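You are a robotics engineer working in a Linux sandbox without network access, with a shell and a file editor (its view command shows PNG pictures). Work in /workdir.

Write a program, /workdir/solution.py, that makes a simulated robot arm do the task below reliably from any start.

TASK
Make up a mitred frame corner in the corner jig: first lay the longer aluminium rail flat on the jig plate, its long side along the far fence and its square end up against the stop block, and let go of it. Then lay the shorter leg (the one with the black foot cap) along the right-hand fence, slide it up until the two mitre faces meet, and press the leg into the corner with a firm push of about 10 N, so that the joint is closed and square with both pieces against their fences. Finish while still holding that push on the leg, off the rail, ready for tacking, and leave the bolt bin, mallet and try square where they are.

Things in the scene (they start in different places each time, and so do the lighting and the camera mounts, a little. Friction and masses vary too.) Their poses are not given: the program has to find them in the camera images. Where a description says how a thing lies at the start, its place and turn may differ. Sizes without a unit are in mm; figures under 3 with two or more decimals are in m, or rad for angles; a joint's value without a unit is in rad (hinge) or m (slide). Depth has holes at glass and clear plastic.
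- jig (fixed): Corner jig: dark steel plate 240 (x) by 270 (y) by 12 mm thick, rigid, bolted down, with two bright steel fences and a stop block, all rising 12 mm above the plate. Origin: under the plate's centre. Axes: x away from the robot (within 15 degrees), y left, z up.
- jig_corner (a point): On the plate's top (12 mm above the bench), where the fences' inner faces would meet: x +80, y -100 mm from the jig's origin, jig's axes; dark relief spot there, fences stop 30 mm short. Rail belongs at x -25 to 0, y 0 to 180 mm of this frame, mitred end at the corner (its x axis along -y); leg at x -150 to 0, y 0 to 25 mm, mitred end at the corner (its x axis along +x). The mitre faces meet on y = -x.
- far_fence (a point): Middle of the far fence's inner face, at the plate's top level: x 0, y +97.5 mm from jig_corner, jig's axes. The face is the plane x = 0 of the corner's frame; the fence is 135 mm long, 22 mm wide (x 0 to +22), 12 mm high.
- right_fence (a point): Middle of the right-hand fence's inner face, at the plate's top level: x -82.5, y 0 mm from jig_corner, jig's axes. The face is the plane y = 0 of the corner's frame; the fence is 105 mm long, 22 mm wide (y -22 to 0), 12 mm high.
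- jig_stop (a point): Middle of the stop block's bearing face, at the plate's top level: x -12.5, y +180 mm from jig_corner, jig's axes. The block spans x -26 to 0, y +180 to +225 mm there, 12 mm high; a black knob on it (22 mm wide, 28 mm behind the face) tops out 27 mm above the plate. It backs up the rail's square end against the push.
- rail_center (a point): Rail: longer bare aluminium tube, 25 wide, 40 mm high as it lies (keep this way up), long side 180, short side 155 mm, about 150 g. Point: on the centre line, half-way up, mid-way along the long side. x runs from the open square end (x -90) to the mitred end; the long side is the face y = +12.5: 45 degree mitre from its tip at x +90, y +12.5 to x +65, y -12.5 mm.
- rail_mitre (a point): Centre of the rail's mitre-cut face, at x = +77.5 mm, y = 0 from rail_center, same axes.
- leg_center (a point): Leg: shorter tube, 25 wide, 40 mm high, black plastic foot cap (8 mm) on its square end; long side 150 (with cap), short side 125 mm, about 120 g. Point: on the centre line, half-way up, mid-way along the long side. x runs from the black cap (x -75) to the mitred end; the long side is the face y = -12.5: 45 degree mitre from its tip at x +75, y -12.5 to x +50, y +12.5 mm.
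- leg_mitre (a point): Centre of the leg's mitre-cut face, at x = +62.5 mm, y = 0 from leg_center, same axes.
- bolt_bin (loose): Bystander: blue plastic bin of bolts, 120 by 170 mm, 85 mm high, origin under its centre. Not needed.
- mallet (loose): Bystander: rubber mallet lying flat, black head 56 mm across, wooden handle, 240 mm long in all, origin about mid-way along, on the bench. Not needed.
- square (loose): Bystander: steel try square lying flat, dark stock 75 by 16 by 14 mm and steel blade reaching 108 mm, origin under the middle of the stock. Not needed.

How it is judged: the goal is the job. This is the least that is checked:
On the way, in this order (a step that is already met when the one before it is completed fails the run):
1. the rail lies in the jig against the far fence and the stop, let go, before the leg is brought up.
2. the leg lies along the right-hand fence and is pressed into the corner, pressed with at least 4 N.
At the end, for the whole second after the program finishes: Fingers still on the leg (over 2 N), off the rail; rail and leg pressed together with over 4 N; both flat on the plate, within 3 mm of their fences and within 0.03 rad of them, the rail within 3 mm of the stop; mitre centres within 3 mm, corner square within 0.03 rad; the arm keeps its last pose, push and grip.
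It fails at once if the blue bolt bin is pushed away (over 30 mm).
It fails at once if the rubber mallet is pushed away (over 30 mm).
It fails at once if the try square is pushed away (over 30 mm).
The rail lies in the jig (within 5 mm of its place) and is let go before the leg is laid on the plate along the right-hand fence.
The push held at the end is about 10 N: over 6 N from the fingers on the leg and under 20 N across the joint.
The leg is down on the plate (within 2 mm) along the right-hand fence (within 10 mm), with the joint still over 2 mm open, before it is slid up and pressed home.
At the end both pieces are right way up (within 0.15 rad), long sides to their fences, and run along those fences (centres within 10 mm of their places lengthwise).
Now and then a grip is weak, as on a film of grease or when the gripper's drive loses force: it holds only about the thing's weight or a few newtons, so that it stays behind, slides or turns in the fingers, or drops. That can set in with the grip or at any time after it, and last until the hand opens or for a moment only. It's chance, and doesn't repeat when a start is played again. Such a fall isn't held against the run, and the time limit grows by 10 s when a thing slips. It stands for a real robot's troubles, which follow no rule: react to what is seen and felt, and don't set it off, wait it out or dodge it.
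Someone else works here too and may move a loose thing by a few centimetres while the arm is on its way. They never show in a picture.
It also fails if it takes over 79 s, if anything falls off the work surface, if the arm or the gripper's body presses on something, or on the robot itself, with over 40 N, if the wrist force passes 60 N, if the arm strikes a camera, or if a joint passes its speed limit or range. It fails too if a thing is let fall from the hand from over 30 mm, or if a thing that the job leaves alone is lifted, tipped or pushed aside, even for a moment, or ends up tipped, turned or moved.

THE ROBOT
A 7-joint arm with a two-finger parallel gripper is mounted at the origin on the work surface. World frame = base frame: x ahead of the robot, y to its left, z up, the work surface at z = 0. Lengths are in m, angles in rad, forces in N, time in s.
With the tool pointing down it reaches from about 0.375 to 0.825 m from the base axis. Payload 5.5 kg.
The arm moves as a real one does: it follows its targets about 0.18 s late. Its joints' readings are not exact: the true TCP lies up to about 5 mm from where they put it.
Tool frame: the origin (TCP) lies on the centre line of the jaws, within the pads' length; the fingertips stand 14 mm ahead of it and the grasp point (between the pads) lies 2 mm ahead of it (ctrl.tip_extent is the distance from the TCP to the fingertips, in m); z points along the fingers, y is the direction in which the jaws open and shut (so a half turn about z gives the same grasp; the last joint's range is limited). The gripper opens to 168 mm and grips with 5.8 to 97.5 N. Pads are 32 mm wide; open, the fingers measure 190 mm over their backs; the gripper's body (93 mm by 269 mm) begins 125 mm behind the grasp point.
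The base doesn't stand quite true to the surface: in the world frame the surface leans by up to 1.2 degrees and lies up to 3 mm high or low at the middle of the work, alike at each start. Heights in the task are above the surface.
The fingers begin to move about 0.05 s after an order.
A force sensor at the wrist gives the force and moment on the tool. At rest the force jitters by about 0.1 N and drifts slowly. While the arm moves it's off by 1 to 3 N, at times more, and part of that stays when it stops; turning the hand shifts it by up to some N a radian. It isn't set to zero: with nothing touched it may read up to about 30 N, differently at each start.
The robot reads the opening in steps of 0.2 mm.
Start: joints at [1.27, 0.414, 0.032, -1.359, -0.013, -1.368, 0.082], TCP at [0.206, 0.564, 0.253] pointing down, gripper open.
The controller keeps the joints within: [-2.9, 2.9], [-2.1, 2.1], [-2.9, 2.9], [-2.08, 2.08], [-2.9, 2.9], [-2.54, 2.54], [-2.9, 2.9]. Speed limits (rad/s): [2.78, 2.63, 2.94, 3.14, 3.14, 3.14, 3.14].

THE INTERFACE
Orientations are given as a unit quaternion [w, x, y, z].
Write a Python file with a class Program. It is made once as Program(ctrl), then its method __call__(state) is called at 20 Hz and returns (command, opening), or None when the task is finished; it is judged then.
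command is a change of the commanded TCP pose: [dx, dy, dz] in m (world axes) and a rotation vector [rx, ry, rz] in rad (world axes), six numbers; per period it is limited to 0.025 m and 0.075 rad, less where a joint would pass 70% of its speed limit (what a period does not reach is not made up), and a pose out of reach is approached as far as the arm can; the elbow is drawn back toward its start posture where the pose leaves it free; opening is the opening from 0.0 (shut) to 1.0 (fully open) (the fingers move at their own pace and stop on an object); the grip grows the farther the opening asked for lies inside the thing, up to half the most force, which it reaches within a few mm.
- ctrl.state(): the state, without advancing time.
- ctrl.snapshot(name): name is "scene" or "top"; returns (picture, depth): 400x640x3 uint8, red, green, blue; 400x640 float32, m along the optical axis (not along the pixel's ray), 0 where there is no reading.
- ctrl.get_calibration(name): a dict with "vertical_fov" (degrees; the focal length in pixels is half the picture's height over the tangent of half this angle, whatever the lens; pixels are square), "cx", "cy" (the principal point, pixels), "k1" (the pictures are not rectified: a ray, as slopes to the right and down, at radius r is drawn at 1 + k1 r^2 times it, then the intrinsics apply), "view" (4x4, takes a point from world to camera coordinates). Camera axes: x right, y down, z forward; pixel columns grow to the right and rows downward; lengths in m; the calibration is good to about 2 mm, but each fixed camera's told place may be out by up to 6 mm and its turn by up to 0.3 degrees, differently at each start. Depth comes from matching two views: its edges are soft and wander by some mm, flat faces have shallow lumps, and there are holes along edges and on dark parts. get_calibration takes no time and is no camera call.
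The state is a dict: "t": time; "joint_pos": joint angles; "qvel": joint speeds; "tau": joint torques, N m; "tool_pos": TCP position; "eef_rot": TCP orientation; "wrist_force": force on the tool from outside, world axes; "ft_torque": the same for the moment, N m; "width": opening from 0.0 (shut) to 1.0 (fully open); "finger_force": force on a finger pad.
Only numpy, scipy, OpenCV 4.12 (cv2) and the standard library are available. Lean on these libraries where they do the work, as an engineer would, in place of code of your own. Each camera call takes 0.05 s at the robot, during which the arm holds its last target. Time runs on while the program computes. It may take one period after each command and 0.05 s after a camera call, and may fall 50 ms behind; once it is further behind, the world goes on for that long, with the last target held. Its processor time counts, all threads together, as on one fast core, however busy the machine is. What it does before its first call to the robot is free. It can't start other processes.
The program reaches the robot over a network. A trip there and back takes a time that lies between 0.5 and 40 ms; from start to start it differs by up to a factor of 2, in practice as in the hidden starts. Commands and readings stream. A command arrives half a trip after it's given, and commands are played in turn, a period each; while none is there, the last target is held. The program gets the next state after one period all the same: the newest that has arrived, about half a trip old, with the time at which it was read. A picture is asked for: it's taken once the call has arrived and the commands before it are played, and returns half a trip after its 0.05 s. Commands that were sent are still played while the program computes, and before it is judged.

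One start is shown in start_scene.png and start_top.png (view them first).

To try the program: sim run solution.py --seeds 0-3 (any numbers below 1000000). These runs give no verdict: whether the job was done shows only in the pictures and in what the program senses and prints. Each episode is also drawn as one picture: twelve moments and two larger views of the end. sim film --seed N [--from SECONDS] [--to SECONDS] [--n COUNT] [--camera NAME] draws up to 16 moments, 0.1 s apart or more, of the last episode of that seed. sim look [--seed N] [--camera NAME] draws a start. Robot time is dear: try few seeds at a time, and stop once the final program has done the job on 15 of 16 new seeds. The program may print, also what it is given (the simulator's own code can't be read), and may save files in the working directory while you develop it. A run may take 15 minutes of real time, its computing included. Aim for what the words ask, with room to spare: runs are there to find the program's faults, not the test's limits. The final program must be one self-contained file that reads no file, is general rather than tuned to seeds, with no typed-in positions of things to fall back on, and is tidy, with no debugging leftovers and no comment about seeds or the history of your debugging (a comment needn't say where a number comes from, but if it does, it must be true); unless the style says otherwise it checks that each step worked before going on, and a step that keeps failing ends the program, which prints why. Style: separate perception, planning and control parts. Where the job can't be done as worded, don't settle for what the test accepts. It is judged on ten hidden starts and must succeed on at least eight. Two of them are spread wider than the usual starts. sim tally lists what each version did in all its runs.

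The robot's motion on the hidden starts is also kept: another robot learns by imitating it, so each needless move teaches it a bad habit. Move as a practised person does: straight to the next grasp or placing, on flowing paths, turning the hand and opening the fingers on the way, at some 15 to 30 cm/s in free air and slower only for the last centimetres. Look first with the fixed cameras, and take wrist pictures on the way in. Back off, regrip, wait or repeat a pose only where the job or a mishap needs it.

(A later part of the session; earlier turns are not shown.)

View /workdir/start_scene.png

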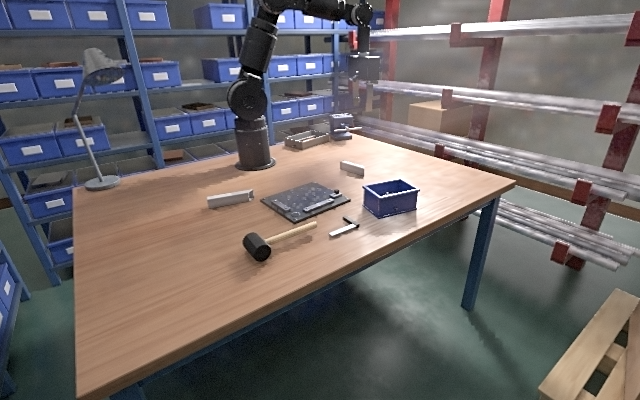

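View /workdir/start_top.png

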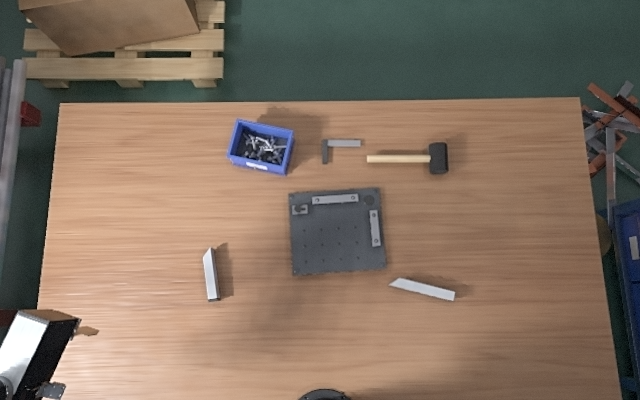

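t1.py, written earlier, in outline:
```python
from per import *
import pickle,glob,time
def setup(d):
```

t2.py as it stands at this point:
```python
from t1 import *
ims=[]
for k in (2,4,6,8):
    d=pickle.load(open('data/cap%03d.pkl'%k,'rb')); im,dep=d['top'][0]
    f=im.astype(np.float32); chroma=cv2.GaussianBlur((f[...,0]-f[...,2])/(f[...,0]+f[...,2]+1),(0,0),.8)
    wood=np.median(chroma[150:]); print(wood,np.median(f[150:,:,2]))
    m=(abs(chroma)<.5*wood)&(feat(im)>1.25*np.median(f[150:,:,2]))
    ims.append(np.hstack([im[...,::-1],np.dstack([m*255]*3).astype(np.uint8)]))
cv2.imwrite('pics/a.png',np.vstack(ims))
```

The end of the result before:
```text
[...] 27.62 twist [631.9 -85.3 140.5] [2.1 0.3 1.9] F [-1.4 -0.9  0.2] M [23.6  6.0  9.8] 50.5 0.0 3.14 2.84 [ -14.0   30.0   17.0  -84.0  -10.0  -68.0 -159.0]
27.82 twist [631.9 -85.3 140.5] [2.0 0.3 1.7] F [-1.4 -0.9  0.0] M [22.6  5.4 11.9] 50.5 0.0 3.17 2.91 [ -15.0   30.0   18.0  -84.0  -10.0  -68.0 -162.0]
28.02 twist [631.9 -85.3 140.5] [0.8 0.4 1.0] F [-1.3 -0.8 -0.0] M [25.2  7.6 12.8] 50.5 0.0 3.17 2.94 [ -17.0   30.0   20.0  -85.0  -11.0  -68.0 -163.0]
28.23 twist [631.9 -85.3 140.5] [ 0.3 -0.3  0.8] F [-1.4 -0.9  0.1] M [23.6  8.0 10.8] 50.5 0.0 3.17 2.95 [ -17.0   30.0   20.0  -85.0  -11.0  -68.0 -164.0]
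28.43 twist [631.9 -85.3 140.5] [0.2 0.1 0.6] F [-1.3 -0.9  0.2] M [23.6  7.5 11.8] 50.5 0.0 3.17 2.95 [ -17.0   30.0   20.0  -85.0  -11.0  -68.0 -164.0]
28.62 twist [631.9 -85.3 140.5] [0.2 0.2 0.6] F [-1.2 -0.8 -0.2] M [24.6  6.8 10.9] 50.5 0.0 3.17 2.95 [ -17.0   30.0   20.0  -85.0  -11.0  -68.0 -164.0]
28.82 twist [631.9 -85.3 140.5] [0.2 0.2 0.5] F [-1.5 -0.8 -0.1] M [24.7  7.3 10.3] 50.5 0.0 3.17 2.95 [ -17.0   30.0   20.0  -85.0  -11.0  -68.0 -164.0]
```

```bash
cd /workdir; cat > v3.py <<'E'
from t1 import *
import sys
e=pickle.load(open(sys.argv[1],'rb')); cams,T=setup(e['d'])
ims=[]
for tag,top,s1,sc,s2 in e['pics']:
    p=T[:3,:3].T@(s2['tool_pos']-T[:3,3]); q=p.copy(); q[2]=.04
    row=[]
    for n,(im,dep) in (('top',top),('scene',sc)):
        w=90 if n=='top' else 45
        u=cams[n].project(q)[0]
        a=cv2.resize(cv2.getRectSubPix(im,(2*w,2*w),(float(round(u[0]))+.5,float(round(u[1]))+.5))[...,::-1],(360,360),interpolation=cv2.INTER_CUBIC)
        cv2.putText(a,tag,(5,15),0,.5,(0,255,0)); row.append(a)
    ims.append(np.vstack(row))
ims=ims[2:12]
cv2.imwrite('pics/a.png',np.vstack([np.hstack(ims[:5]),np.hstack(ims[5:])]))
E
python3 v3.py data/exp000.pkl
sed -i 's/        sc=\[\]/        sc=[]; print("   cand",ctr,sz,yaw)/' t1.py; python3 t1.py | grep -B8 -A3 cap002
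```

View /workdir/pics/a.png

```text
   cand [0.65977393 0.01906623] [0.02143466 0.13121768] 1.6181110537290315
   cand [ 0.57200604 -0.09152789] [0.10181432 0.02258541] 0.05628634656369104
   cand [ 0.39896692 -0.30857498] [0.02876786 0.18036395] 2.364369063158343
   cand [0.36949408 0.35087531] [0.02674368 0.1413708 ] 2.017366263787421
   cand [0.66006512 0.01908888] [0.02144648 0.13129846] 1.622675478810832
   cand [ 0.57202454 -0.09169267] [0.10189912 0.02312608] 0.061788150253739724
   cand [ 0.39896692 -0.30857498] [0.02876786 0.18036395] 2.364369063158343
   cand [0.36950641 0.35089392] [0.02670119 0.14134805] 2.0192475540709665
data/cap002.pkl 0.038
   jig [ 0.6575 -0.0789  0.0422] 0.99 [ 3.3  0.8 15.2] [-0.01  0.01 -0.01]
   rail [0.3689 0.3514 2.012 ] 0.73 [np.float32(0.73), np.float32(0.69), np.float32(0.81), np.float32(0.99)] [ 0.44 -0.86  1.32]
   leg [ 0.3683  0.3529 -1.123 ] 0.99 [np.float32(0.73), np.float32(0.69), np.float32(0.81), np.float32(0.99)] [ 0.01 -0.01  0.31]
```

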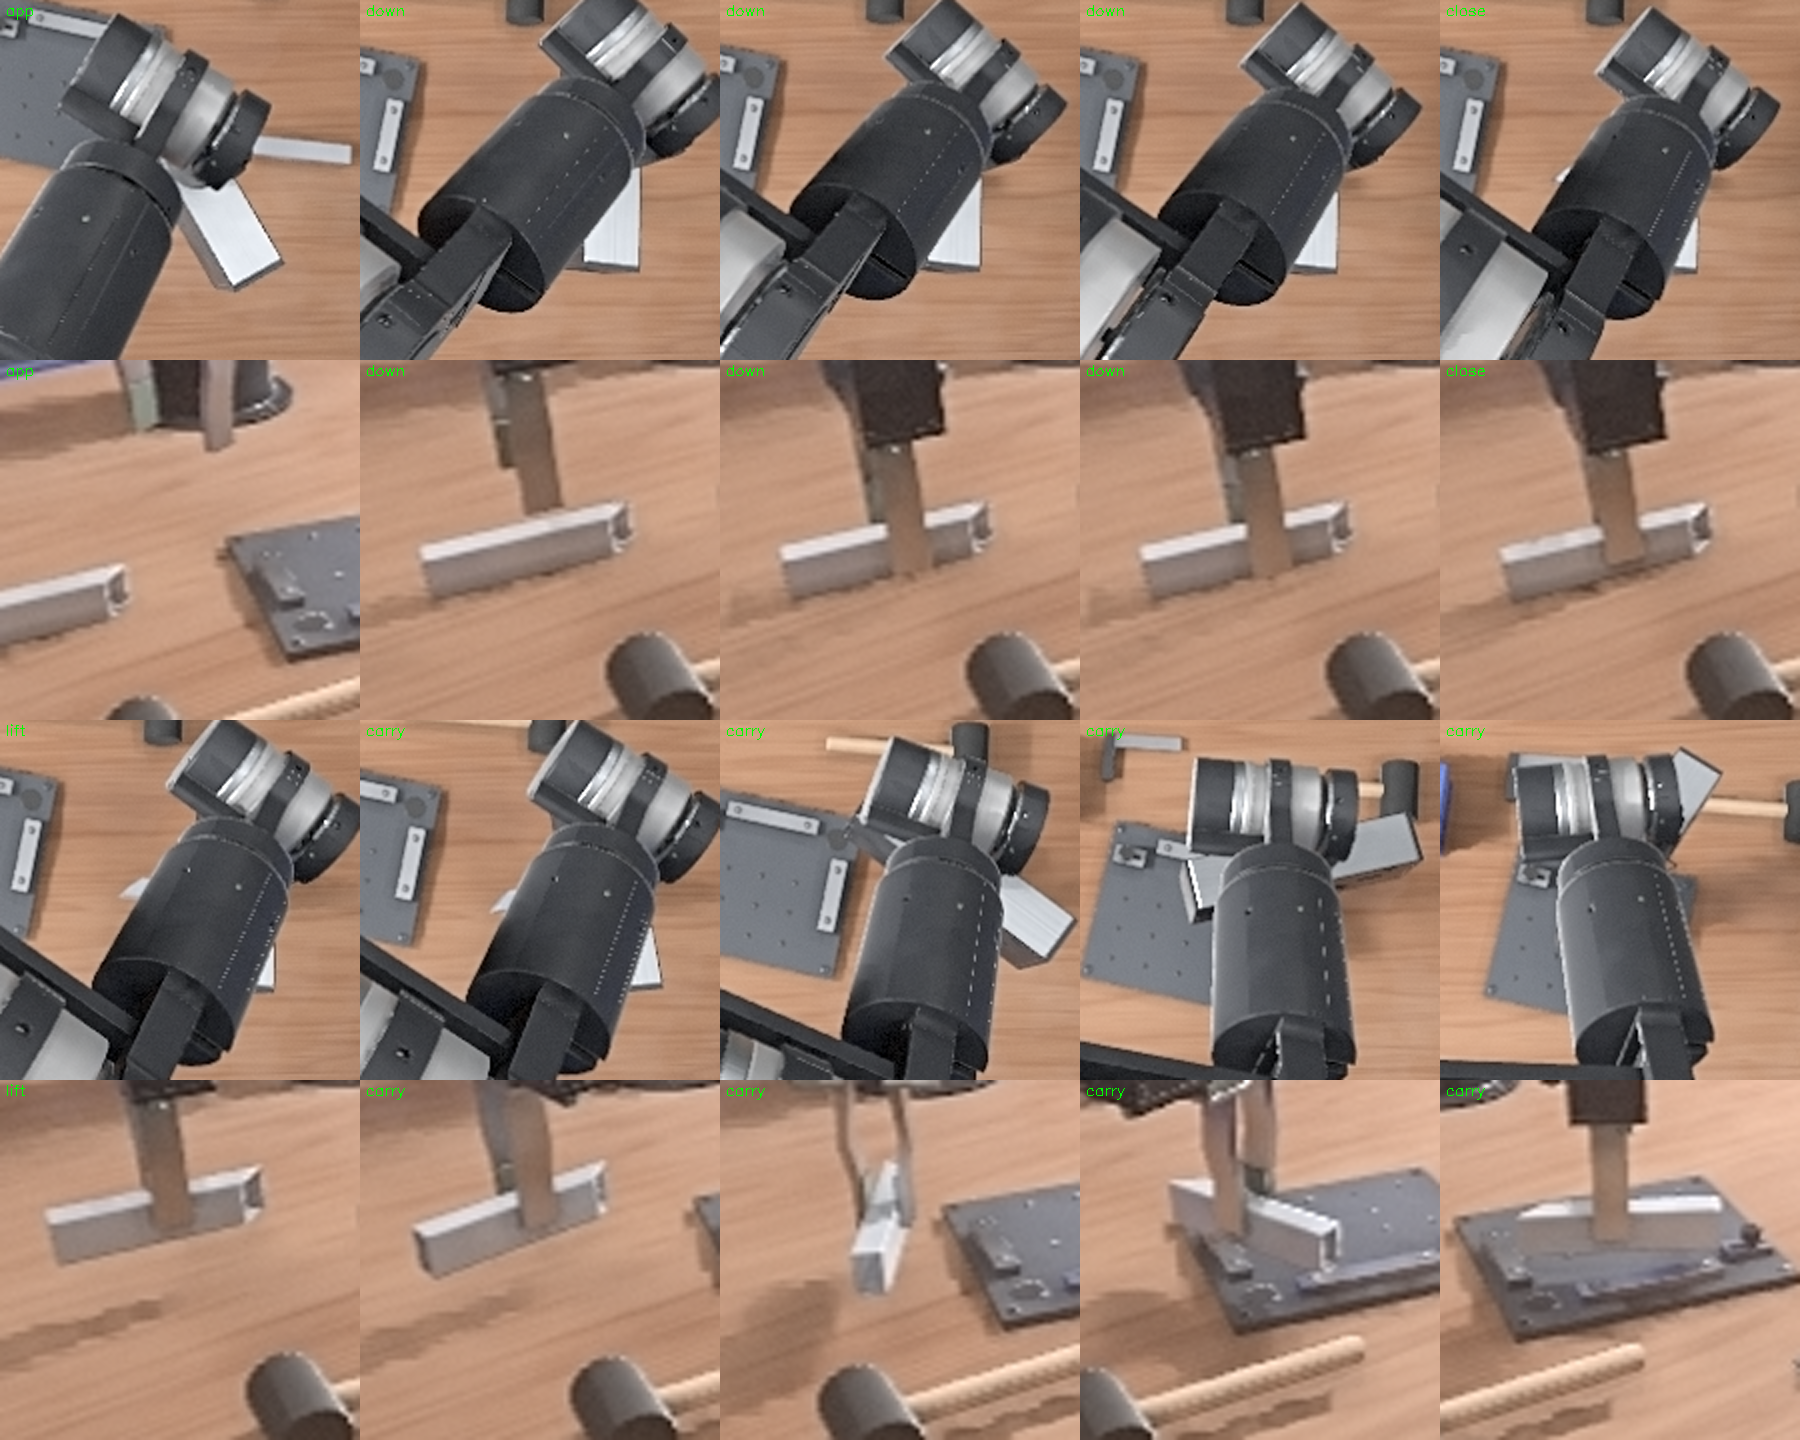

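```bash
cd /workdir; cat > t3.py <<'E'
from t1 import *
d=pickle.load(open('data/cap002.pkl','rb')); cams,T=setup(d); cam=cams['top']; im=d['top'][0][0]; B=im[...,2].astype(np.float32)
big=cv2.resize(im[...,::-1],None,fx=10,fy=10,interpolation=cv2.INTER_NEAREST)
for y,col in ((2.364,(0,255,0)),(2.364-np.pi,(0,0,255))):
    pts,tan=outline(RAIL,.04); pose,ok=fit(cam,B,pts,tan,[.39897,-.30857,y]); print(pose,ok.mean())
    for u in cam.project(put(pose,pts))[0]: cv2.circle(big,tuple((u*10+4.5).astype(int)),2,col,-1)
cv2.imwrite('pics/a.png',big[2300:3100,4000:4800])
E
python3 t3.py
```

View /workdir/pics/a.png

```text
[ 0.39700872 -0.30848876  2.3607151 ] 0.39175257
[ 0.40316267 -0.31488326 -0.77116842] 0.41237113
```

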